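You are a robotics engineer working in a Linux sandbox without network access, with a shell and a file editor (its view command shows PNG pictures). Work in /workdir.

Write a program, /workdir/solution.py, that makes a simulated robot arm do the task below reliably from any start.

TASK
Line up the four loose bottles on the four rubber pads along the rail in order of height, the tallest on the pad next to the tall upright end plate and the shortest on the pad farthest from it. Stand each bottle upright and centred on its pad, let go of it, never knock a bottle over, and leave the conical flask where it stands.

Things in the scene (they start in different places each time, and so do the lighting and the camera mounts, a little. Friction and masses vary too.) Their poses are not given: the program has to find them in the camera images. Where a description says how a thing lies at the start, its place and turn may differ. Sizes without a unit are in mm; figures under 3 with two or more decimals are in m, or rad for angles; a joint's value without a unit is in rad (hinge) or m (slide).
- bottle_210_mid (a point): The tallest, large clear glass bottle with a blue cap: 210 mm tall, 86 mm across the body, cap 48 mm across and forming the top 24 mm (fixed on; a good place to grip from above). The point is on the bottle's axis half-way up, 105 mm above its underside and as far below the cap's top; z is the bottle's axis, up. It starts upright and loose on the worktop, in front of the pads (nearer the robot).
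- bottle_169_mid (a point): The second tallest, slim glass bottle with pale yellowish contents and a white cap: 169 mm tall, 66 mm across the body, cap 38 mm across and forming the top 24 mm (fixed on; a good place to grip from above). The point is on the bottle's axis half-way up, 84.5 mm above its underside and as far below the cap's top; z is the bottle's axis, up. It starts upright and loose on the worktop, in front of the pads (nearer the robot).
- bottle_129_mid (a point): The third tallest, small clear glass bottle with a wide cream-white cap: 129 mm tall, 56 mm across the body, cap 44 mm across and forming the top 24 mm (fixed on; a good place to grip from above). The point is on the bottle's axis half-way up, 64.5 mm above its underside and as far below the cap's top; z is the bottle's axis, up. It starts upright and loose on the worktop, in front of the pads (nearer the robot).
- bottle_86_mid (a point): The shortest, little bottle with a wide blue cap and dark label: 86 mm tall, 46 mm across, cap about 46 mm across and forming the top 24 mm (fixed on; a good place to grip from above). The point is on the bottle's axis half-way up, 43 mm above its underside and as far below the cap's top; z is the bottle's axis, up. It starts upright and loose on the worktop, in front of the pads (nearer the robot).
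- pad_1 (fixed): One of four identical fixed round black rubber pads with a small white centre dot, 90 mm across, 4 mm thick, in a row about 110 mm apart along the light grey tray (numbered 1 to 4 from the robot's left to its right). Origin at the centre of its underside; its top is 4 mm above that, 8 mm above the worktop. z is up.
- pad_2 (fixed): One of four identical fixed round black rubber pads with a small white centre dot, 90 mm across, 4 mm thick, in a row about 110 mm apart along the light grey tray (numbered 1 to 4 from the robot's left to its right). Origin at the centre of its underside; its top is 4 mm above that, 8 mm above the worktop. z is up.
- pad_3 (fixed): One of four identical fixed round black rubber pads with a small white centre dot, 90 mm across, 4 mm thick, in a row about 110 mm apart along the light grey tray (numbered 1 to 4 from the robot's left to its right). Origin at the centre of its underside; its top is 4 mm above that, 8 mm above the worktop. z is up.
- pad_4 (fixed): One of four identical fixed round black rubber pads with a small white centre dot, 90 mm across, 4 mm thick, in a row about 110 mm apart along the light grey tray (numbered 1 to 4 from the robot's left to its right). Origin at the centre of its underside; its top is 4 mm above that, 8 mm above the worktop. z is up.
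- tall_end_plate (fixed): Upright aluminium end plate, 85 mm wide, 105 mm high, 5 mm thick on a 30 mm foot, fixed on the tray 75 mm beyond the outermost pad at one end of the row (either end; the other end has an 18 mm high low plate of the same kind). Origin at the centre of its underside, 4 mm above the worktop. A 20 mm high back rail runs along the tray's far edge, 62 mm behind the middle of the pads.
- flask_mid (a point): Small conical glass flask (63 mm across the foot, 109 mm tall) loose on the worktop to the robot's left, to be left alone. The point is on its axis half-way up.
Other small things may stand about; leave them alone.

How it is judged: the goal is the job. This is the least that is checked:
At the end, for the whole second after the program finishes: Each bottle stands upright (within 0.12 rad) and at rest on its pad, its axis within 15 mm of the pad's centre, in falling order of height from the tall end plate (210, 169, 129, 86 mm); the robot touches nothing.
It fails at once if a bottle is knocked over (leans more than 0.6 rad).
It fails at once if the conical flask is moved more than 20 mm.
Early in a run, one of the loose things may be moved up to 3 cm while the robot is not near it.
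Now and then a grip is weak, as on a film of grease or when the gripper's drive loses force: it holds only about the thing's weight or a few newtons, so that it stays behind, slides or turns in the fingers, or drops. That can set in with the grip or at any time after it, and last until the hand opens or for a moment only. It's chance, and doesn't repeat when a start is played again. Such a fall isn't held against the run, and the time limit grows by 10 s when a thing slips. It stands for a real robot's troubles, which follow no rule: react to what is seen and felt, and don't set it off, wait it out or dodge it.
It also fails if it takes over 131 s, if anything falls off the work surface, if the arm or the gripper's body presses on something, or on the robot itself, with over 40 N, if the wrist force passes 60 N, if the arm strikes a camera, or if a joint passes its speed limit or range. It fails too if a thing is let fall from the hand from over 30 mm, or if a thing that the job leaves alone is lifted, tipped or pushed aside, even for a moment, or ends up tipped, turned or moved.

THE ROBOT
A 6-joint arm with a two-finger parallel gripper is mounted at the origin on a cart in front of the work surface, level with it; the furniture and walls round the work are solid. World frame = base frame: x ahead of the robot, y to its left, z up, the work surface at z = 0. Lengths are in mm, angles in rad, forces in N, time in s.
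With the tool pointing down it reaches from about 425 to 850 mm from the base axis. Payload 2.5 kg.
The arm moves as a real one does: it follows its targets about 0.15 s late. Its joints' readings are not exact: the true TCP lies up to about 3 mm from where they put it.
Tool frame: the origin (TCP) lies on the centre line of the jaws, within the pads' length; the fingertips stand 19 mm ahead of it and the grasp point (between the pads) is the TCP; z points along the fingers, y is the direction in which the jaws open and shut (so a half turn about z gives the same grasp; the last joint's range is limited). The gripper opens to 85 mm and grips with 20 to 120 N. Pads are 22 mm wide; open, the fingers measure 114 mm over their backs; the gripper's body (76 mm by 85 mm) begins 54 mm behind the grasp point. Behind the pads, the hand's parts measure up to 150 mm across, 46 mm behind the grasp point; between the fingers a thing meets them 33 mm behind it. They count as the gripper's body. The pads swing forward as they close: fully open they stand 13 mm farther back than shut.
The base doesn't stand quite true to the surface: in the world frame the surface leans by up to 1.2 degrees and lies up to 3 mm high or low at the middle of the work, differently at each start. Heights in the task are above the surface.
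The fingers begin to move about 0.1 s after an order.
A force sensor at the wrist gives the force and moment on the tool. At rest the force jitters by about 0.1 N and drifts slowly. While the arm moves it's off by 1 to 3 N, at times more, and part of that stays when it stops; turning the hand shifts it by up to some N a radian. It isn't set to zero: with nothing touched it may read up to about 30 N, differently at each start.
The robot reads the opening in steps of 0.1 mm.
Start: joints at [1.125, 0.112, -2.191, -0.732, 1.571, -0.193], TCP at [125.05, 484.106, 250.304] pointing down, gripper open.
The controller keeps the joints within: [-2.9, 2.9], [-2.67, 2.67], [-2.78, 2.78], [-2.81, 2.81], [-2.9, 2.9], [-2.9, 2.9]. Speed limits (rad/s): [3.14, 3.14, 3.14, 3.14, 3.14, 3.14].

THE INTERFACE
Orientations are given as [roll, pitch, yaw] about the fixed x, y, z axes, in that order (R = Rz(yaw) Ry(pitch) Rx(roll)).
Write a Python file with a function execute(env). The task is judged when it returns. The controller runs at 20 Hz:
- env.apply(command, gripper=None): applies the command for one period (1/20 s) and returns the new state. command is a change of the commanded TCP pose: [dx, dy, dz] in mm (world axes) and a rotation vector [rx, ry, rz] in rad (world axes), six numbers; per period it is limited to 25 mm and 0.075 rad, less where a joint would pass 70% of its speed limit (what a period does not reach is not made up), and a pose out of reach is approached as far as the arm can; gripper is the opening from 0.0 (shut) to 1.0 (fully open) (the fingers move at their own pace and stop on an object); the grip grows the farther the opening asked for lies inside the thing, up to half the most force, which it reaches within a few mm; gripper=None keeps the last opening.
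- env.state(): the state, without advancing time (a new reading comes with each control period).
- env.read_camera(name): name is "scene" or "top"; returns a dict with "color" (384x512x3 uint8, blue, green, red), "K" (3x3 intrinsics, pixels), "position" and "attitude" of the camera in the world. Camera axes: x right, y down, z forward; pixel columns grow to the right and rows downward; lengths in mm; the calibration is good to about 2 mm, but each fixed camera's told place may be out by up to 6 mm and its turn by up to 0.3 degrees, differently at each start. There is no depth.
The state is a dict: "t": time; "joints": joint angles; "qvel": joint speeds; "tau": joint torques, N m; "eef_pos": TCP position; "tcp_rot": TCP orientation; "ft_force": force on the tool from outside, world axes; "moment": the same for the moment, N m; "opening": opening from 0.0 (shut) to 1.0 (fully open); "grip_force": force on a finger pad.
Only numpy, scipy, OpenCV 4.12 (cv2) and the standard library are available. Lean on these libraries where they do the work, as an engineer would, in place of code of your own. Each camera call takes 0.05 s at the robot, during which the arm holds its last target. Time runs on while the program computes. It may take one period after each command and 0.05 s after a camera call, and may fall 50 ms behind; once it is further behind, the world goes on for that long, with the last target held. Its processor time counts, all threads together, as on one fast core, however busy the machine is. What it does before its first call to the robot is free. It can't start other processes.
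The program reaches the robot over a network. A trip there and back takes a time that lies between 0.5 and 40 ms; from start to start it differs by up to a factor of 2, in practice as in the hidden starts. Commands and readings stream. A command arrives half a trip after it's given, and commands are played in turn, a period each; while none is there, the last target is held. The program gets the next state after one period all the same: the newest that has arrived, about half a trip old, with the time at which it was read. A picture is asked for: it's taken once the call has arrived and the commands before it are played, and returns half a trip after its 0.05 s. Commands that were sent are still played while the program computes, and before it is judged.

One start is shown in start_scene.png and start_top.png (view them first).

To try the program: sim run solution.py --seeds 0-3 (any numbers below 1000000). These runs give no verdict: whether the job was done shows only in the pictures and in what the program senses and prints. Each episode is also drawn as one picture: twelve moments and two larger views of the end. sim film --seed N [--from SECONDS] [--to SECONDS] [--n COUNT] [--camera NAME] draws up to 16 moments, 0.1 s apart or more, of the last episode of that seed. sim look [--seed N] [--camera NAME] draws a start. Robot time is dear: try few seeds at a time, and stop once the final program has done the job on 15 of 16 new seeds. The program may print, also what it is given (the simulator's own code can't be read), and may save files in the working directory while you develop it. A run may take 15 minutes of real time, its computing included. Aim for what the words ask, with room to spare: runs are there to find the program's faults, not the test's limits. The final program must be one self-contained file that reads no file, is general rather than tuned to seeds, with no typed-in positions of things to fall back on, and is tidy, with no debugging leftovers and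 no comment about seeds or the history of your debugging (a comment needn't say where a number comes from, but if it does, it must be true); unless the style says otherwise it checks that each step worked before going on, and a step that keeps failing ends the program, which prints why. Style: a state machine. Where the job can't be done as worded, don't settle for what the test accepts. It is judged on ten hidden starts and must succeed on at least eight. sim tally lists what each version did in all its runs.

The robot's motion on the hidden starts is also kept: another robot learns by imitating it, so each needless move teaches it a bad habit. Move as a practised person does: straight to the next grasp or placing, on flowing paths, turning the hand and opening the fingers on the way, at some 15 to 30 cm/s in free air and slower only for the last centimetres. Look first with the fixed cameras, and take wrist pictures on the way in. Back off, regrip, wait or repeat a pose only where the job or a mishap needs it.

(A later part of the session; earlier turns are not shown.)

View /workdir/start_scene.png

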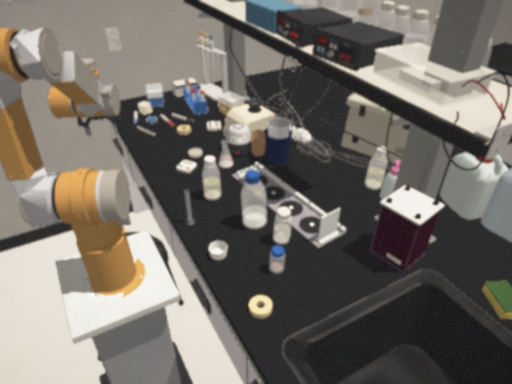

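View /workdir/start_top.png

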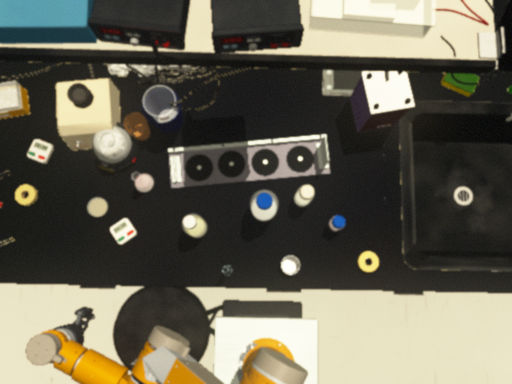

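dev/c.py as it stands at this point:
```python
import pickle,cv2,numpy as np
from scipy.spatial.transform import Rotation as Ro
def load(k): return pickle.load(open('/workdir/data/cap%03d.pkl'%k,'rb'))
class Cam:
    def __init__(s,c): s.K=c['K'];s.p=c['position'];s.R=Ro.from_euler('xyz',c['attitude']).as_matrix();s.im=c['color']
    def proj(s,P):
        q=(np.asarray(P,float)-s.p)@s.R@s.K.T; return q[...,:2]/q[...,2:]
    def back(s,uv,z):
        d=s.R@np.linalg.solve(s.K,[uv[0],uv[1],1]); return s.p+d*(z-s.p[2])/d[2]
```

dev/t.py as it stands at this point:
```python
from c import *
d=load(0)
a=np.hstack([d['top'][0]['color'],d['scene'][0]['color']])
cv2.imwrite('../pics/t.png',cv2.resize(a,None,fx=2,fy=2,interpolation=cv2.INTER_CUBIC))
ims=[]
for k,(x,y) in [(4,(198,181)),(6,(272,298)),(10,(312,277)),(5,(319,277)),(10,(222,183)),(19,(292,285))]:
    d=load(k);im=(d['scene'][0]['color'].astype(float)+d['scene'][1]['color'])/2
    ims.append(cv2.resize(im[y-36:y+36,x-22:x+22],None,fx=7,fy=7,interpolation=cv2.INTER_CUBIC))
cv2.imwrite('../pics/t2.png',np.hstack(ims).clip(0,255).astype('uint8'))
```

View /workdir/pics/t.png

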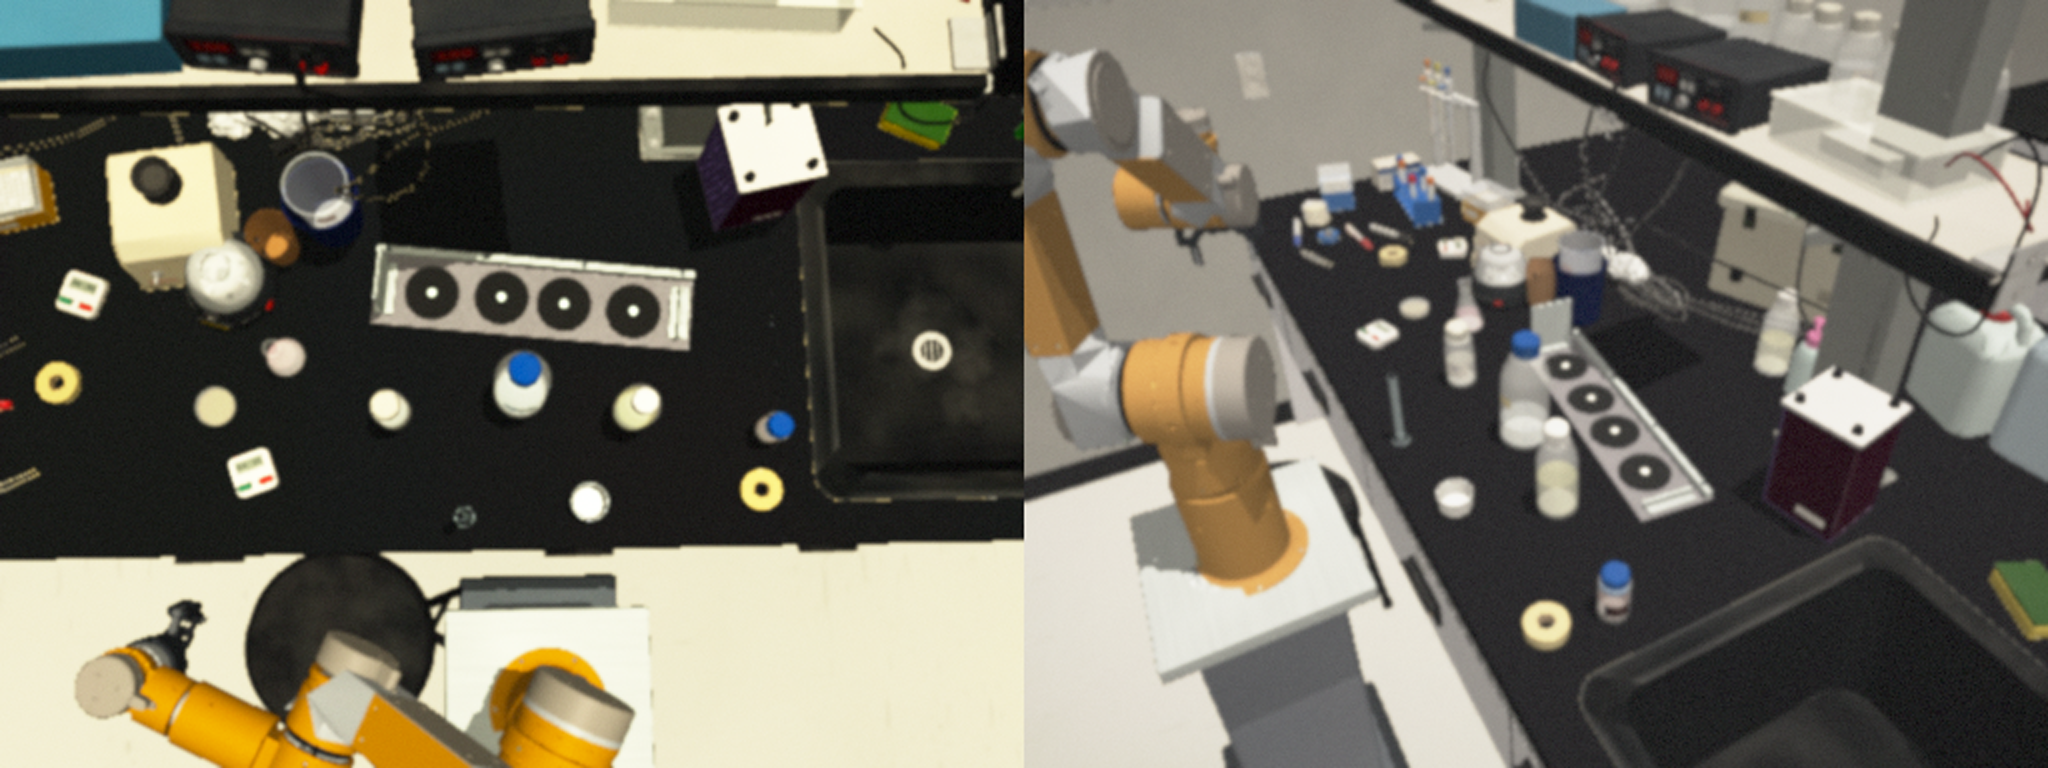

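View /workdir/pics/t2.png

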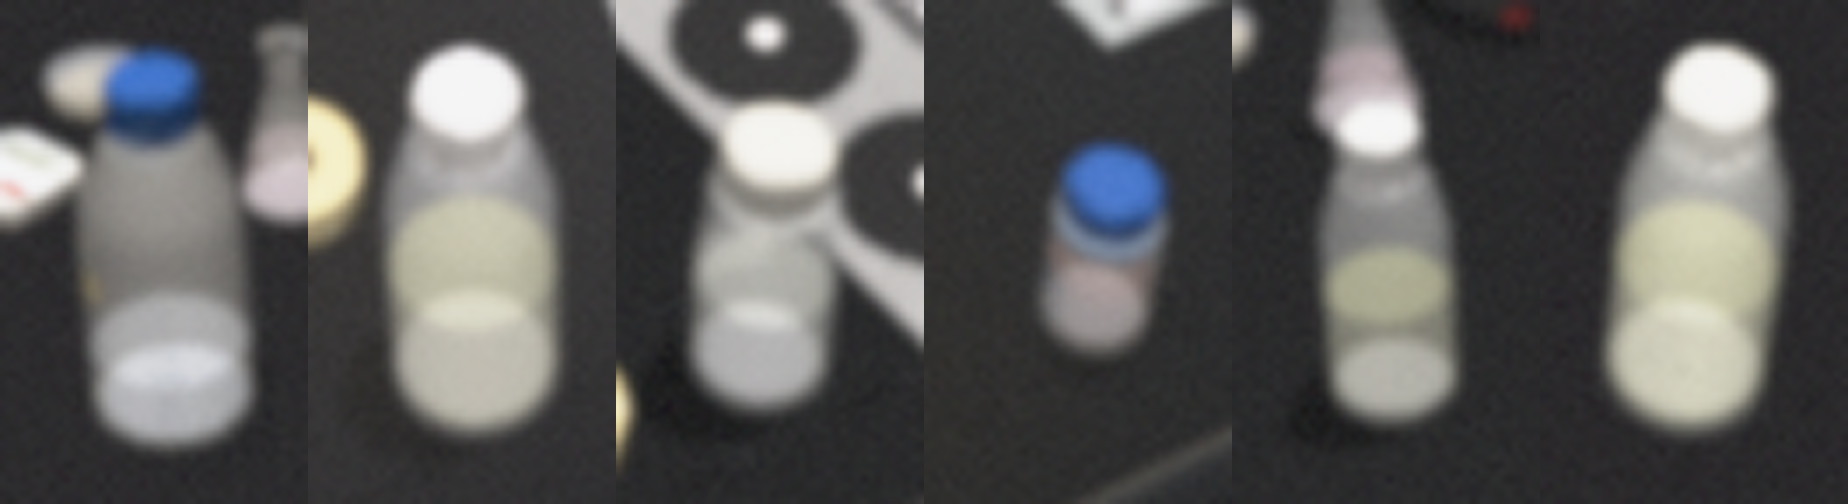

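```bash
cd /workdir/dev; cat > t.py <<'E'
from c import *
d=load(0);T=Cam(d['top'][0]);S=Cam(d['scene'][0])
def tri(a,b):
    best=min(range(-100,900),key=lambda z:np.linalg.norm(T.back(a,z)-S.back(b,z)))
    print(T.back(a,best).round(),S.back(b,best).round())
f=lambda a,b:tri((a[0]/2,a[1]/2),((b[0]-1024)/2,b[1]/2))
f((988,76),(1988,268)) # shelf corner
f((749,176),(1799,398)); f((811,163),(1858,430)) # box
f((225,268),(1500,250));f((268,348),(1465,283));f((464,517),(1393,375));f((590,501),(1455,490));f((761,489),(1546,620));f((315,185),(1580,243))
for u in (0,250,500): print(T.back((u,[46,42,38][u//250]),600))
E
python3 t.py
cat > p0.py <<'E'
from c import *
import time
cv2.setNumThreads(1)
CELL=2.0
def rect(cam,im,z,x0,y0,nx,ny):
    # row=x, col=y
    A=np.array([[0,CELL,x0],[CELL,0,y0],[0,0,z]])-np.outer(cam.p,[0,0,1])
    return cv2.warpPerspective(im,cam.K@cam.R.T@A,(ny,nx),flags=cv2.INTER_CUBIC|cv2.WARP_INVERSE_MAP)
def ring(f,r,soft):
    gx=cv2.Sobel(f,cv2.CV_32F,1,0)/8;gy=cv2.Sobel(f,cv2.CV_32F,0,1)/8
    m=np.sqrt(gx*gx+gy*gy)+soft
    n=int(r/CELL)+3;v,u=np.mgrid[-n:n+1,-n:n+1];d=np.hypot(u,v)+1e-6
    w=np.exp(-.5*((d-r/CELL)/.6)**2);w/=w.sum()
    return -(cv2.filter2D(gx/m,-1,(w*u/d).astype('f4'))+cv2.filter2D(gy/m,-1,(w*v/d).astype('f4')))
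B=[(210,24,'b'),(169,19,'w'),(129,22,'w'),(86,23,'b'),(8,9,'w')]
for k in range(20):
    d=load(k);out=[]
    for h,r,c in B[:4]:
        sc=[]
        for n in('top','scene'):
            C=Cam(d[n][0]);im=C.im.astype('f4')
            f=im[...,0]-im[...,2] if c=='b' else im.mean(2)
            F=rect(C,f,h,150,-600,300,600)
            s=ring(F,r,4)
            lvl=cv2.GaussianBlur(F,(0,0),r/CELL*.35)
            sc.append((s,lvl))
        s0=sc[0][0]*(sc[0][1]>(80 if c=='b' else 190)); s1=sc[1][0]*(sc[1][1]>(60 if c=='b' else 190))
        tot=s0+cv2.dilate(s1,cv2.getStructuringElement(cv2.MORPH_ELLIPSE,(17,17)))
        o=''
        for j in range(3):
            i=np.unravel_index(tot.argmax(),tot.shape)
            o+=' (%d,%d) %.2f+%.2f L%d'%(150+2*i[0],-600+2*i[1],s0[i],tot[i]-s0[i],sc[0][1][i])
            cv2.circle(tot,(int(i[1]),int(i[0])),15,0,-1)
        print(k,h,o)
E
python3 p0.py
```

```text
[ 779. -497.  511.] [ 784. -501.  511.]
[ 773. -295.  201.] [ 782. -300.  201.]
[ 791. -386.  201.] [ 802. -395.  201.]
[672. 487. 116.] [677. 485. 116.]
[550. 425.  99.] [563. 420.  99.]
[290. 127. 147.] [302. 124. 147.]
[311. -63.  35.] [321. -66.  35.]
[ 325. -335.   16.] [ 335. -339.   16.]
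[781. 341. 169.] [790. 337. 169.]
[738.70253745 578.45187113 600.        ]
[738.47335611  58.96365222 600.        ]
[ 738.242681   -463.91049576  600.        ]
0 210  (496,36) 0.90+0.74 L170 (494,6) -0.00+0.70 L10 (522,20) 0.00+0.56 L20
0 169  (454,-138) 0.85+0.78 L248 (430,-104) 0.44+0.43 L191 (454,240) 0.84+0.00 L239
0 129  (460,246) 0.83+0.67 L236 (462,-142) 0.70+0.18 L241 (444,220) 0.31+0.56 L191
0 86  (420,-352) 0.81+0.80 L154 (514,36) 0.90+0.00 L175 (432,-380) 0.00+0.78 L12
1 210  (454,124) 0.89+0.74 L181 (450,154) -0.00+0.71 L17 (304,-306) -0.00+0.58 L0
1 169  (542,212) 0.87+0.78 L248 (574,-338) 0.51+0.45 L240 (554,-296) 0.44+0.50 L193
1 129  (474,-144) 0.81+0.84 L238 (458,-118) 0.45+0.67 L211 (570,-230) 0.55+0.48 L195
1 86  (384,-182) 0.81+0.77 L163 (470,130) 0.91+0.00 L187 (520,328) -0.00+0.68 L0
2 210  (462,14) 0.91+0.77 L190 (446,-12) -0.00+0.75 L21 (432,16) 0.00+0.49 L30
2 169  (466,-206) 0.88+0.79 L250 (434,-8) 0.50+0.43 L231 (462,180) 0.50+0.41 L222
2 129  (488,202) 0.82+0.75 L241 (462,186) 0.47+0.70 L213 (568,-240) 0.49+0.53 L210
2 86  (496,-94) 0.82+0.72 L173 (482,12) 0.91+0.00 L195 (526,174) 0.00+0.68 L-1
3 210  (482,92) 0.91+0.74 L191 (452,88) 0.00+0.66 L22 (466,118) 0.00+0.56 L19
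3 169  (508,258) 0.89+0.80 L250 (522,470) 0.49+0.46 L214 (478,256) 0.31+0.61 L202
3 129  (488,-60) 0.82+0.84 L242 (460,-48) 0.44+0.79 L206 (442,98) 0.51+0.58 L228
3 86  (402,-132) 0.81+0.76 L171 (504,100) 0.91+0.00 L195 (372,-136) -0.00+0.72 L7
4 210  (392,224) 0.91+0.76 L210 (380,196) -0.00+0.69 L27 (344,-242) 0.00+0.55 L-16
4 169  (478,-258) 0.88+0.82 L250 (456,10) 0.79+0.44 L250 (538,-210) 0.57+0.42 L227
4 129  (464,8) 0.82+0.79 L247 (522,82) 0.57+0.53 L223 (542,-122) 0.50+0.51 L230
4 86  (432,-98) 0.83+0.79 L188 (404,244) 0.91+0.00 L216 (420,-126) -0.00+0.70 L9
5 210  (414,86) 0.91+0.77 L211 (428,-442) 0.00+0.61 L0 (458,-450) -0.00+0.61 L0
5 169  (502,226) 0.88+0.80 L248 (520,-108) 0.84+0.37 L248 (562,342) 0.77+0.30 L214
5 129  (528,-112) 0.87+0.77 L245 (510,232) 0.82+0.44 L242 (590,132) 0.55+0.49 L228
5 86  (518,-354) 0.85+0.80 L189 (426,88) 0.92+0.00 L217 (466,256) 0.00+0.72 L-2
6 210  (460,-102) 0.90+0.79 L185 (458,-72) -0.00+0.73 L30 (352,-50) 0.00+0.63 L0
6 169  (354,-352) 0.89+0.87 L245 (432,216) 0.48+0.74 L197 (358,-322) 0.34+0.73 L201
6 129  (450,246) 0.87+0.78 L242 (356,-318) 0.47+0.86 L191 (356,-364) 0.84+0.35 L240
6 86  (428,90) 0.81+0.78 L179 (476,-112) 0.90+0.00 L190 (426,120) -0.00+0.73 L14
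7 210  (470,14) 0.91+0.77 L207 (444,-2) -0.00+0.73 L31 (472,-16) 0.00+0.60 L27
7 169  (474,-112) 0.86+0.79 L251 (510,-350) 0.88+0.41 L249 (530,-98) 0.48+0.57 L223
7 129  (518,-362) 0.90+0.69 L245 (526,-222) 0.50+0.48 L229 (314,-60) 0.85+0.00 L251
7 86  (486,234) 0.83+0.73 L187 (488,12) 0.92+0.00 L213 (538,184) 0.00+0.71 L-1
8 210  (422,-32) 0.90+0.77 L203 (420,-62) 0.00+0.65 L22 (330,-386) -0.00+0.59 L2
8 169  (490,-132) 0.86+0.80 L250 (554,16) 0.51+0.38 L231 (576,-78) 0.51+0.33 L224
8 129  (410,172) 0.82+0.83 L246 (502,224) 0.40+0.66 L218 (588,-86) 0.54+0.49 L223
8 86  (406,-284) 0.85+0.78 L181 (438,-40) 0.92+0.00 L209 (486,114) 0.00+0.72 L-2
9 210  (462,-38) 0.89+0.72 L160 (352,-306) -0.00+0.60 L-40 (382,-314) -0.00+0.60 L-48
9 169  (502,-336) 0.89+0.76 L247 (420,232) 0.48+0.64 L207 (552,22) 0.45+0.49 L198
9 129  (440,262) 0.82+0.73 L234 (510,-346) 0.85+0.33 L243 (560,110) 0.57+0.57 L194
9 86  (436,-188) 0.81+0.75 L153 (478,-44) 0.90+0.00 L164 (532,120) 0.00+0.65 L-3
10 210  (338,332) 0.91+0.74 L197 (314,352) 0.00+0.74 L23 (342,364) 0.00+0.65 L20
10 169  (438,156) 0.84+0.75 L247 (408,158) 0.41+0.71 L200 (304,314) 0.57+0.45 L209
10 129  (480,-338) 0.89+0.84 L243 (460,-314) 0.54+0.68 L191 (522,-126) 0.59+0.57 L202
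10 86  (432,-142) 0.82+0.80 L179 (344,356) 0.91+0.00 L201 (402,-140) -0.00+0.68 L5
11 210  (466,-66) 0.90+0.72 L176 (450,-92) -0.00+0.70 L18 (312,-438) -0.00+0.61 L0
11 169  (498,356) 0.90+0.77 L245 (464,36) 0.77+0.46 L237 (450,-36) 0.57+0.63 L222
11 129  (472,40) 0.86+0.61 L235 (506,364) 0.84+0.33 L241 (472,326) 0.68+0.36 L203
11 86  (394,-342) 0.83+0.77 L162 (488,-78) 0.91+0.00 L181 (530,68) -0.00+0.74 L-10
12 210  (432,-208) 0.91+0.81 L202 (426,-238) 0.00+0.75 L26 (456,136) 0.50+0.00 L171
12 169  (504,-8) 0.84+0.76 L248 (568,-188) 0.48+0.56 L216 (562,18) 0.48+0.52 L208
12 129  (488,248) 0.87+0.76 L243 (466,226) 0.57+0.75 L205 (574,92) 0.58+0.56 L216
12 86  (476,142) 0.82+0.71 L183 (450,-230) 0.91+0.00 L207 (492,-94) 0.00+0.76 L0
13 210  (506,2) 0.91+0.71 L184 (312,-392) -0.00+0.58 L-4 (342,-400) 0.00+0.58 L-1
13 169  (368,334) 0.86+0.77 L248 (466,168) 0.82+0.61 L243 (474,18) 0.54+0.51 L233
13 129  (474,172) 0.82+0.79 L240 (448,156) 0.59+0.53 L219 (358,298) 0.62+0.48 L215
13 86  (394,-290) 0.83+0.79 L168 (530,-2) 0.90+0.00 L188 (580,162) 0.00+0.67 L-13
14 210  (430,68) 0.90+0.76 L173 (414,42) -0.00+0.70 L24 (340,-340) 0.00+0.57 L-3
14 169  (430,-128) 0.79+0.86 L251 (416,160) 0.70+0.49 L241 (398,88) 0.34+0.76 L209
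14 129  (416,166) 0.78+0.83 L240 (538,-244) 0.48+0.51 L243 (400,140) 0.21+0.70 L191
14 86  (426,-220) 0.82+0.78 L159 (442,72) 0.90+0.00 L178 (484,238) 0.00+0.70 L-2
15 210  (462,-96) 0.92+0.79 L212 (474,-68) -0.00+0.72 L21 (312,-282) 0.00+0.57 L0
15 169  (454,16) 0.80+0.83 L250 (430,156) 0.49+0.71 L210 (552,4) 0.55+0.53 L229
15 129  (452,182) 0.85+0.81 L247 (570,-222) 0.41+0.58 L244 (560,-108) 0.44+0.52 L228
15 86  (386,-170) 0.84+0.77 L191 (480,-110) 0.91+0.00 L218 (536,56) 0.00+0.74 L0
16 210  (406,-180) 0.89+0.69 L152 (404,-210) 0.00+0.67 L20 (390,-154) 0.00+0.54 L19
16 169  (358,-310) 0.89+0.76 L245 (424,322) 0.86+0.45 L238 (520,-18) 0.56+0.52 L199
16 129  (430,332) 0.86+0.67 L234 (348,-274) 0.63+0.48 L196 (526,72) 0.54+0.55 L204
16 86  (466,-16) 0.77+0.53 L140 (418,-200) 0.88+0.00 L155 (468,-52) -0.00+0.62 L0
17 210  (494,20) 0.91+0.78 L192 (490,-10) 0.00+0.78 L21 (302,-350) 0.00+0.58 L-3
17 169  (422,130) 0.80+0.67 L249 (462,36) 0.52+0.48 L213 (466,274) 0.40+0.57 L200
17 129  (488,314) 0.87+0.79 L247 (472,288) 0.56+0.54 L206 (614,-162) 0.46+0.52 L226
17 86  (390,-216) 0.83+0.81 L182 (518,22) 0.91+0.00 L197 (384,-246) -0.00+0.81 L6
18 210  (446,134) 0.90+0.74 L182 (448,104) -0.00+0.73 L16 (474,122) 0.00+0.56 L27
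18 169  (504,306) 0.88+0.79 L249 (468,282) 0.60+0.55 L217 (500,276) 0.27+0.71 L204
18 129  (466,-258) 0.86+0.82 L240 (522,386) 0.65+0.67 L223 (440,116) 0.37+0.50 L206
18 86  (444,-70) 0.82+0.77 L166 (468,142) 0.91+0.00 L186 (440,-100) -0.00+0.75 L13
19 210  (516,-96) 0.88+0.70 L184 (486,-112) -0.00+0.77 L3 (512,-128) -0.00+0.75 L10
19 169  (422,-338) 0.87+0.78 L246 (412,-292) 0.58+0.38 L204 (228,-232) 0.23+0.68 L227
19 129  (366,320) 0.86+0.76 L235 (352,292) 0.59+0.80 L202 (430,-346) 0.83+0.50 L243
19 86  (430,88) 0.80+0.72 L160 (542,-104) 0.91+0.00 L189 (398,72) -0.00+0.76 L0
```

```bash
cd /workdir/dev; cat > ex.py <<'E'
import numpy as np, pickle, os
from scipy.spatial.transform import Rotation as Ro
def execute(env):
    log=[];pics=[]
    s=env.state(); p=s['eef_pos'].copy()
    R0=Ro.from_euler('xyz',s['tcp_rot']); rv=(Ro.from_euler('xyz',[np.pi,0,1.5])*R0.inv()).as_rotvec()
    def step(d,r=np.zeros(3),g=None,tag=''):
        nonlocal p
        s=env.apply(np.r_[d,r],g); p=p+d; log.append((tag,p.copy(),s)); return s
    def go(q,v=250,r=np.zeros(3),tag=''):
        d=np.array(q)-p;n=max(4,int(np.linalg.norm(d)/v*1.5*20));u=np.linspace(0,1,n+1);w=np.diff(u*u*(3-2*u))
        for a in w: step(d*a,r*a,tag=tag)
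    def wait(n,g=None,tag=''):
        for i in range(n): step(np.zeros(3),g=g,tag=tag)
    def pic(): pics.append((env.state(),env.read_camera('top'),env.read_camera('scene')))
    pic()
    go([380,330,280],r=rv);wait(6);pic()
    go([450,124,260]);wait(6);pic()
    go([450,124,200],100);wait(6);pic()
    wait(20,0.4,'close');pic()
    go([450,124,240],100,tag='lift');wait(8,tag='lift');pic()
    go([450,124,208],100,tag='down')
    f0=log[-1][2]['ft_force'][2]
    for i in range(20):
        s=step(np.array([0,0,-1.]),tag='touch')
        if s['ft_force'][2]-f0>8:break
    wait(6,tag='touched');wait(14,1.0,'open')
    go([450,124,270],150);
    go([640,0,230]);wait(6);pic()
    go([620,-200,220]);wait(6);pic()
    go([400,-300,200]);wait(6);pic()
    pickle.dump((log,pics),open('/workdir/data/ex.pkl','wb'))
    for tag,c,s in log:
        if tag: print(tag,'%.2f'%s['t'],c.round(1),(s['eef_pos']-c).round(1),s['ft_force'].round(1),round(s['opening']*85,1),round(s['grip_force'],1))
E
python3 -c "
from c import *
for k in (0,1): print(load(k)['top'][0]['position'])"; cd ..; md5sum data/cap00[01].pkl
```

```text
[ 295.71786948   46.5811863  1578.09175755]
[ 270.38501775   37.93781141 1581.80716587]
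fd87a0cb5860ab38a94366426e4aa698  data/cap000.pkl
7ce5fb5b6d612c41cd20acb91b5116c9  data/cap001.pkl
```

```bash
cd /workdir; sim run dev/ex.py --seeds 0; cd dev; cat > t.py <<'E'
from c import *
log,pics=pickle.load(open('../data/ex.pkl','rb'))
r=[]
for s,t,sc in pics:
    print(s['t'],s['eef_pos'].round(1),s['joints'].round(3))
    a=t['color'].copy()
    for h in (0,300,400): cv2.circle(a,tuple(Cam(t).proj(s['eef_pos']+[0,0,h]).round().astype(int)),1,(0,0,255),-1)
    r.append(np.vstack([a[60:384,20:460],sc['color'][20:300,20:460]]))
cv2.imwrite('../pics/t.png',cv2.resize(np.vstack([np.hstack(r[1:5]),np.hstack(r[5:9])]),None,fx=1.15,fy=1.15))
for tag,c,s in log[:110:2]: print('%.2f'%s['t'],c.round(1),(s['eef_pos']-c).round(1),s['ft_force'].round(1))
E
python3 t.py
```

View /workdir/pics/t.png

```text
seed 0: ran (16.57 s)
  peaks (forces smoothed over 0.04 s; joint_speed as a share of its limit): {'wrist_N': 24.23, 'joint_speed': 0.22}
  printed:
    close 5.42 [450. 124. 200.] [0.6 0.9 1.4] [  2.3   6.2 -10.1] 85.0 0.0
    close 5.47 [450. 124. 200.] [0.6 0.9 1.3] [  2.3   6.1 -10. ] 85.0 0.0
    close 5.52 [450. 124. 200.] [0.6 0.9 1.3] [  2.3   6.  -10. ] 81.6 0.0
    close 5.57 [450. 124. 200.] [0.5 0.9 1.3] [ 2.3  6.  -9.9] 75.2 0.0
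    close 5.62 [450. 124. 200.] [0.5 0.9 1.3] [ 2.3  6.2 -9.8] 68.3 0.0
    close 5.67 [450. 124. 200.] [0.5 0.9 1.2] [ 2.5  6.1 -9.8] 61.2 0.0
    close 5.72 [450. 124. 200.] [0.5 0.9 1.1] [  2.4   6.1 -10.1] 53.9 0.0
    close 5.77 [450. 124. 200.] [1.2 0.8 2.1] [  4.2   4.5 -12.3] 47.4 58.6
    close 5.82 [450. 124. 200.] [1.2 0.9 1.9] [ 2.2  6.1 -7.7] 47.3 59.4
    close 5.87 [450. 124. 200.] [1.1 0.9 1.9] [ 1.7  5.8 -6. ] 47.3 59.9
    close 5.92 [450. 124. 200.] [1.2 0.9 1.9] [ 1.8  5.9 -5.7] 47.3 60.0
    close 5.97 [450. 124. 200.] [3.6 0.6 4.8] [ 2.6  3.7 10.4] 45.9 59.1
    close 6.02 [450. 124. 200.] [4.7 0.5 5.8] [-1.5  3.2 16.8] 45.6 61.6
    close 6.07 [450. 124. 200.] [4.7 0.5 5.9] [-1.   3.5 14.1] 45.6 61.0
    close 6.12 [450. 124. 200.] [4.7 0.5 5.9] [-1.   3.4 13.8] 45.6 61.0
    close 6.17 [450. 124. 200.] [4.7 0.5 5.9] [-1.   3.5 13.7] 45.6 60.9
    close 6.22 [450. 124. 200.] [4.7 0.5 5.9] [-0.9  3.3 13.7] 45.6 60.9
    close 6.27 [450. 124. 200.] [4.7 0.5 5.9] [-0.9  3.3 13.6] 45.6 60.9
    close 6.32 [450. 124. 200.] [4.7 0.5 5.9] [-0.9  3.4 13.6] 45.6 60.9
    close 6.37 [450. 124. 200.] [4.7 0.5 5.9] [-0.9  3.4 13.6] 45.6 60.9
    lift 6.54 [450.  124.  200.8] [4.7 0.5 5.1] [-0.9  3.5 13.6] 45.6 60.9
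    lift 6.59 [450. 124. 203.] [4.7 0.5 2.9] [-0.8  3.5 13.4] 45.6 60.9
    lift 6.64 [450.  124.  206.2] [ 4.5  0.5 -0.4] [0.7 3.6 9.5] 45.6 60.0
    lift 6.69 [450.  124.  210.4] [ 3.8  0.5 -4.3] [2.9 4.3 4.1] 45.5 60.1
    lift 6.74 [450. 124. 215.] [ 2.5  0.5 -8.7] [ 4.3  5.  -4.1] 45.5 60.5
    lift 6.79 [450. 124. 220.] [  1.1   0.5 -12.4] [  5.6   5.  -11.6] 45.2 61.6
    lift 6.84 [450. 124. 225.] [ -1.    0.7 -16. ] [  2.7   5.9 -15.2] 44.9 61.9
    lift 6.89 [450.  124.  229.6] [ -3.    0.8 -18.6] [  0.8   6.4 -17.5] 44.9 62.2
    lift 6.94 [450.  124.  233.8] [ -3.    0.7 -18.2] [  1.9   6.7 -16.8] 44.9 62.1
    lift 6.99 [450. 124. 237.] [ -2.1   0.7 -15.8] [  2.8   5.9 -15.3] 44.9 62.1
    lift 7.04 [450.  124.  239.2] [ -1.6   0.7 -12.9] [  2.8   5.7 -15.2] 44.9 62.0
    lift 7.09 [450. 124. 240.] [-1.6  0.8 -9.6] [  2.1   6.7 -15.2] 44.9 62.0
    lift 7.14 [450. 124. 240.] [-1.6  0.8 -6.4] [  2.1   6.7 -14.9] 44.9 62.0
    lift 7.19 [450. 124. 240.] [-1.3  0.8 -3.9] [  2.2   6.4 -15.2] 44.9 62.1
    lift 7.24 [450. 124. 240.] [-0.9  0.8 -2.2] [  2.7   6.5 -16. ] 44.9 62.1
    lift 7.29 [450. 124. 240.] [-0.7  0.8 -1.3] [  2.4   6.4 -16.1] 44.9 62.0
    lift 7.34 [450. 124. 240.] [-0.6  0.8 -1. ] [  2.6   6.1 -16.2] 44.9 62.0
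    lift 7.39 [450. 124. 240.] [-0.6  0.8 -0.9] [  2.3   6.2 -16.2] 44.9 62.1
    lift 7.44 [450. 124. 240.] [-0.5  0.8 -0.6] [  2.2   6.4 -16.5] 44.9 62.1
    lift 7.49 [450. 124. 240.] [-0.3  0.8 -0.2] [  2.5   6.3 -16.1] 44.9 62.1
    down 7.67 [450.  124.  238.9] [0.2 0.9 1.7] [  2.4   6.3 -16.3] 44.9 62.1
    down 7.72 [450. 124. 236.] [0.2 0.9 4.7] [  2.5   6.3 -16.2] 44.9 62.1
    down 7.78 [450.  124.  231.7] [0.2 0.9 8.9] [  1.9   6.2 -16.5] 44.9 62.1
    down 7.83 [450.  124.  226.7] [ 1.   1.  13.8] [  2.5   6.7 -15.4] 44.9 62.1
    down 7.88 [450.  124.  221.3] [ 2.   1.  17.4] [  3.3   6.7 -13.9] 44.9 62.1
    down 7.92 [450.  124.  216.3] [ 1.9  1.  18.3] [  2.5   7.6 -14. ] 44.9 62.1
    down 7.97 [450. 124. 212.] [ 1.3  0.9 17. ] [  1.7   6.  -16.3] 44.9 62.1
    down 8.03 [450.  124.  209.1] [ 0.9  0.9 14.5] [  2.1   6.3 -17.2] 44.9 62.1
    down 8.07 [450. 124. 208.] [ 0.7  0.9 10.7] [  2.4   7.  -16.7] 44.9 62.1
    touch 8.12 [450. 124. 207.] [0.5 0.9 7.5] [  2.    6.4 -16.5] 44.9 62.1
    touch 8.18 [450. 124. 206.] [0.3 0.8 5.4] [  1.8   6.6 -16.9] 44.9 62.1
    touch 8.22 [450. 124. 205.] [0.4 0.8 4.7] [  2.    6.3 -16.3] 44.9 62.1
    touch 8.28 [450. 124. 204.] [1.4 1.1 5.6] [  2.6   6.5 -13. ] 44.9 62.4
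    touch 8.32 [450. 124. 203.] [2.2 1.  6.6] [ 0.2  5.4 -6. ] 44.9 63.6
    touched 8.38 [450. 124. 203.] [2.9 1.2 6.5] [-1.9  5.9  0.6] 44.9 64.8
    touched 8.43 [450. 124. 203.] [3.6 1.1 6.4] [-2.8  5.3  5. ] 44.9 66.9
    touched 8.47 [450. 124. 203.] [4.  1.1 6.4] [-3.3  5.2  6.6] 44.9 67.8
    touched 8.53 [450. 124. 203.] [4.2 1.1 6.3] [-3.4  5.4  7.1] 44.9 68.2
    touched 8.57 [450. 124. 203.] [4.3 1.1 6.3] [-3.2  5.2  6.9] 44.9 68.2
    touched 8.62 [450. 124. 203.] [4.3 1.1 6.3] [-3.2  5.1  6.6] 44.9 68.3
    open 8.68 [450. 124. 203.] [4.3 1.1 6.3] [-3.4  5.2  6.9] 44.9 68.4
    open 8.72 [450. 124. 203.] [4.3 1.1 6.3] [-3.3  5.3  7. ] 44.9 68.4
    open 8.78 [450. 124. 203.] [3.8 1.1 5.4] [ 4.2  6.4 -8.6] 48.5 0.0
    open 8.82 [450. 124. 203.] [2.2 0.9 3.4] [  1.7   6.  -12. ] 55.6 0.0
    open 8.88 [450. 124. 203.] [2.1 1.2 3.3] [  2.    7.6 -10.9] 62.8 0.1
    open 8.93 [450. 124. 203.] [2.  0.9 3. ] [ 2.4  5.7 -9.8] 69.9 0.0
    open 8.97 [450. 124. 203.] [1.8 1.  2.8] [ 2.4  6.  -9.7] 76.6 0.0
    open 9.03 [450. 124. 203.] [1.5 0.9 2.4] [ 2.4  5.9 -9.7] 83.0 0.0
    open 9.07 [450. 124. 203.] [1.2 1.  2. ] [ 2.3  6.  -9.9] 85.0 0.0
    open 9.12 [450. 124. 203.] [1.1 0.9 1.8] [ 2.4  6.1 -9.8] 85.0 0.0
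    open 9.18 [450. 124. 203.] [0.9 0.9 1.6] [  2.4   6.1 -10. ] 85.0 0.0
    open 9.22 [450. 124. 203.] [0.8 0.9 1.5] [  2.3   6.  -10.2] 85.0 0.0
    open 9.28 [450. 124. 203.] [0.7 0.9 1.4] [ 2.4  6.2 -9.8] 85.0 0.0
    open 9.32 [450. 124. 203.] [0.7 0.9 1.3] [  2.5   6.2 -10. ] 85.0 0.0
seed 0 drawn, picture: /workdir/pics/film_21_0.png
1 run
0.0 [124.6 483.2 249.2] [ 1.125  0.112 -2.191 -0.727  1.571 -0.193]
2.175 [380.  331.  281.1] [ 0.524  0.056 -2.126 -0.615  1.574 -0.976]
3.9 [450.3 125.3 261.4] [ 0.063 -0.005 -2.27  -0.697  1.575 -1.437]
5.2333 [450.7 124.9 201.5] [ 0.062  0.167 -2.37  -0.969  1.575 -1.438]
6.3667 [454.7 124.5 205.9] [ 0.062  0.165 -2.367 -0.978  1.573 -1.438]
7.4917 [449.7 124.8 239.8] [ 0.062  0.048 -2.31  -0.786  1.575 -1.438]
11.625 [640.1   0.9 230. ] [-0.15   0.488 -1.733 -0.649  1.575 -1.65 ]
13.2583 [ 620.6 -198.4  221.2] [-0.458  0.529 -1.699 -0.657  1.575 -1.959]
15.1333 [ 401.  -299.   201.3] [-0.835  0.24  -2.262 -0.93   1.575 -2.335]
0.17 [125.2 482.8 249.3] [-0.6  0.4 -0.1] [  3.1   6.1 -10.1]
0.28 [129.9 480.  249.9] [-5.2  3.2 -0.5] [  2.7   6.1 -10.4]
0.38 [138.8 474.7 250.9] [-11.    7.6  -0.3] [ 2.1  7.1 -9.1]
0.47 [151.2 467.3 252.4] [-16.5  11.3  -0.7] [  2.9   6.1 -10.5]
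0.57 [166.6 458.  254.3] [-21.1  14.5  -0.8] [  1.6   7.3 -10.9]
0.68 [184.4 447.3 256.4] [-25.2  17.   -1.3] [ 1.2  6.7 -9.8]
0.78 [204.1 435.5 258.8] [-28.3  19.   -1.6] [ 1.3  6.6 -9.2]
0.88 [225.1 422.9 261.3] [-30.7  20.4  -1.8] [  2.4   6.  -10.9]
0.97 [246.8 409.9 264. ] [-32.1  21.3  -1.9] [  1.3   5.7 -10.7]
1.07 [268.7 396.8 266.6] [-32.7  21.4  -2.2] [ 2.7  7.5 -9.5]
1.18 [290.1 383.9 269.2] [-33.   20.6  -3.1] [  2.7   5.4 -10.2]
1.27 [310.5 371.7 271.6] [-31.8  20.   -2.8] [  2.    6.2 -10.2]
1.38 [329.4 360.4 273.9] [-29.7  18.7  -2.1] [  2.5   7.4 -11.3]
1.48 [346.1 350.4 275.9] [-26.7  17.   -0.9] [ 2.9  6.4 -9.6]
1.57 [360.1 342.  277.6] [-22.9  14.5  -0.6] [  2.1   6.4 -10.3]
1.68 [370.8 335.5 278.9] [-18.2  11.6  -0.1] [  2.6   5.6 -10.2]
1.77 [377.6 331.4 279.7] [-12.6   8.1   0.5] [  2.4   6.8 -10.6]
1.88 [380. 330. 280.] [-6.1  4.3  1.2] [  3.    5.9 -10. ]
1.98 [380. 330. 280.] [-1.4  1.6  1.3] [  2.8   5.7 -10.2]
2.08 [380. 330. 280.] [-0.2  1.   1.2] [  2.4   6.2 -10.4]
2.17 [380. 330. 280.] [-0.   1.   1.1] [  2.1   6.3 -10.3]
2.40 [381.2 326.5 279.7] [-1.   4.5  1.4] [  2.2   6.5 -10.4]
2.50 [384.5 316.9 278.7] [-3.1 12.7  2.3] [ 2.   7.  -9.9]
2.60 [389.5 302.2 277.3] [-6.4 20.3  1.9] [  1.7   6.4 -10.5]
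2.70 [395.8 283.5 275.5] [-8.4 26.9  3. ] [  2.1   7.5 -10.7]
2.80 [403.1 262.  273.4] [-10.   31.9   3.8] [  3.    6.8 -11.1]
2.90 [411.  238.9 271.2] [-11.   35.2   4.2] [ 2.7  5.9 -9.6]
3.00 [419.  215.1 268.8] [-11.5  36.8   4.5] [ 1.5  4.8 -9.5]
3.10 [426.9 192.  266.6] [-11.4  36.7   4.6] [ 3.2  7.5 -9.6]
3.20 [434.2 170.5 264.5] [-10.8  34.8   4.4] [  2.    5.5 -10.2]
3.30 [440.5 151.8 262.7] [-9.6 31.1  4.1] [  2.7   5.4 -10.4]
3.40 [445.5 137.1 261.3] [-7.9 25.6  3.9] [ 1.9  5.2 -9.8]
3.50 [448.8 127.5 260.3] [-5.3 18.5  4.1] [  3.2   6.1 -10.8]
3.60 [450. 124. 260.] [-2.4  9.5  3.1] [  2.1   5.8 -11. ]
3.70 [450. 124. 260.] [-0.3  3.   2. ] [  2.5   5.5 -10. ]
3.80 [450. 124. 260.] [0.3 1.4 1.5] [  2.5   6.1 -10.1]
3.90 [450. 124. 260.] [0.3 1.3 1.4] [  2.4   6.1 -10.3]
4.13 [450.  124.  257.9] [0.4 1.2 3.2] [  2.4   5.9 -10. ]
4.23 [450.  124.  252.4] [0.7 1.1 8. ] [ 2.4  6.  -9.5]
4.33 [450.  124.  244.4] [ 0.8  1.  12.2] [ 2.1  6.2 -9.7]
4.43 [450. 124. 235.] [ 0.6  1.  14.7] [ 1.9  6.3 -9.9]
4.53 [450. 124. 225.] [ 0.6  0.9 15.9] [  2.8   6.8 -10.3]
4.63 [450.  124.  215.6] [ 0.5  0.9 15.6] [  2.9   6.4 -10.2]
4.73 [450.  124.  207.6] [ 0.5  0.9 13.8] [ 2.9  5.8 -9.5]
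4.83 [450.  124.  202.1] [ 0.4  0.9 10.5] [  2.5   6.1 -10.6]
4.93 [450. 124. 200.] [0.3 0.9 5.6] [  2.9   6.8 -10.1]
5.03 [450. 124. 200.] [0.2 0.9 1.7] [  2.5   6.1 -10.7]
5.13 [450. 124. 200.] [0.5 0.9 1.2] [  2.1   6.  -10.3]
5.23 [450. 124. 200.] [0.7 0.9 1.5] [ 2.4  6.1 -9.8]
5.47 [450. 124. 200.] [0.6 0.9 1.3] [  2.3   6.1 -10. ]
5.57 [450. 124. 200.] [0.5 0.9 1.3] [ 2.3  6.  -9.9]
5.67 [450. 124. 200.] [0.5 0.9 1.2] [ 2.5  6.1 -9.8]
5.77 [450. 124. 200.] [1.2 0.8 2.1] [  4.2   4.5 -12.3]
5.87 [450. 124. 200.] [1.1 0.9 1.9] [ 1.7  5.8 -6. ]
5.97 [450. 124. 200.] [3.6 0.6 4.8] [ 2.6  3.7 10.4]
```

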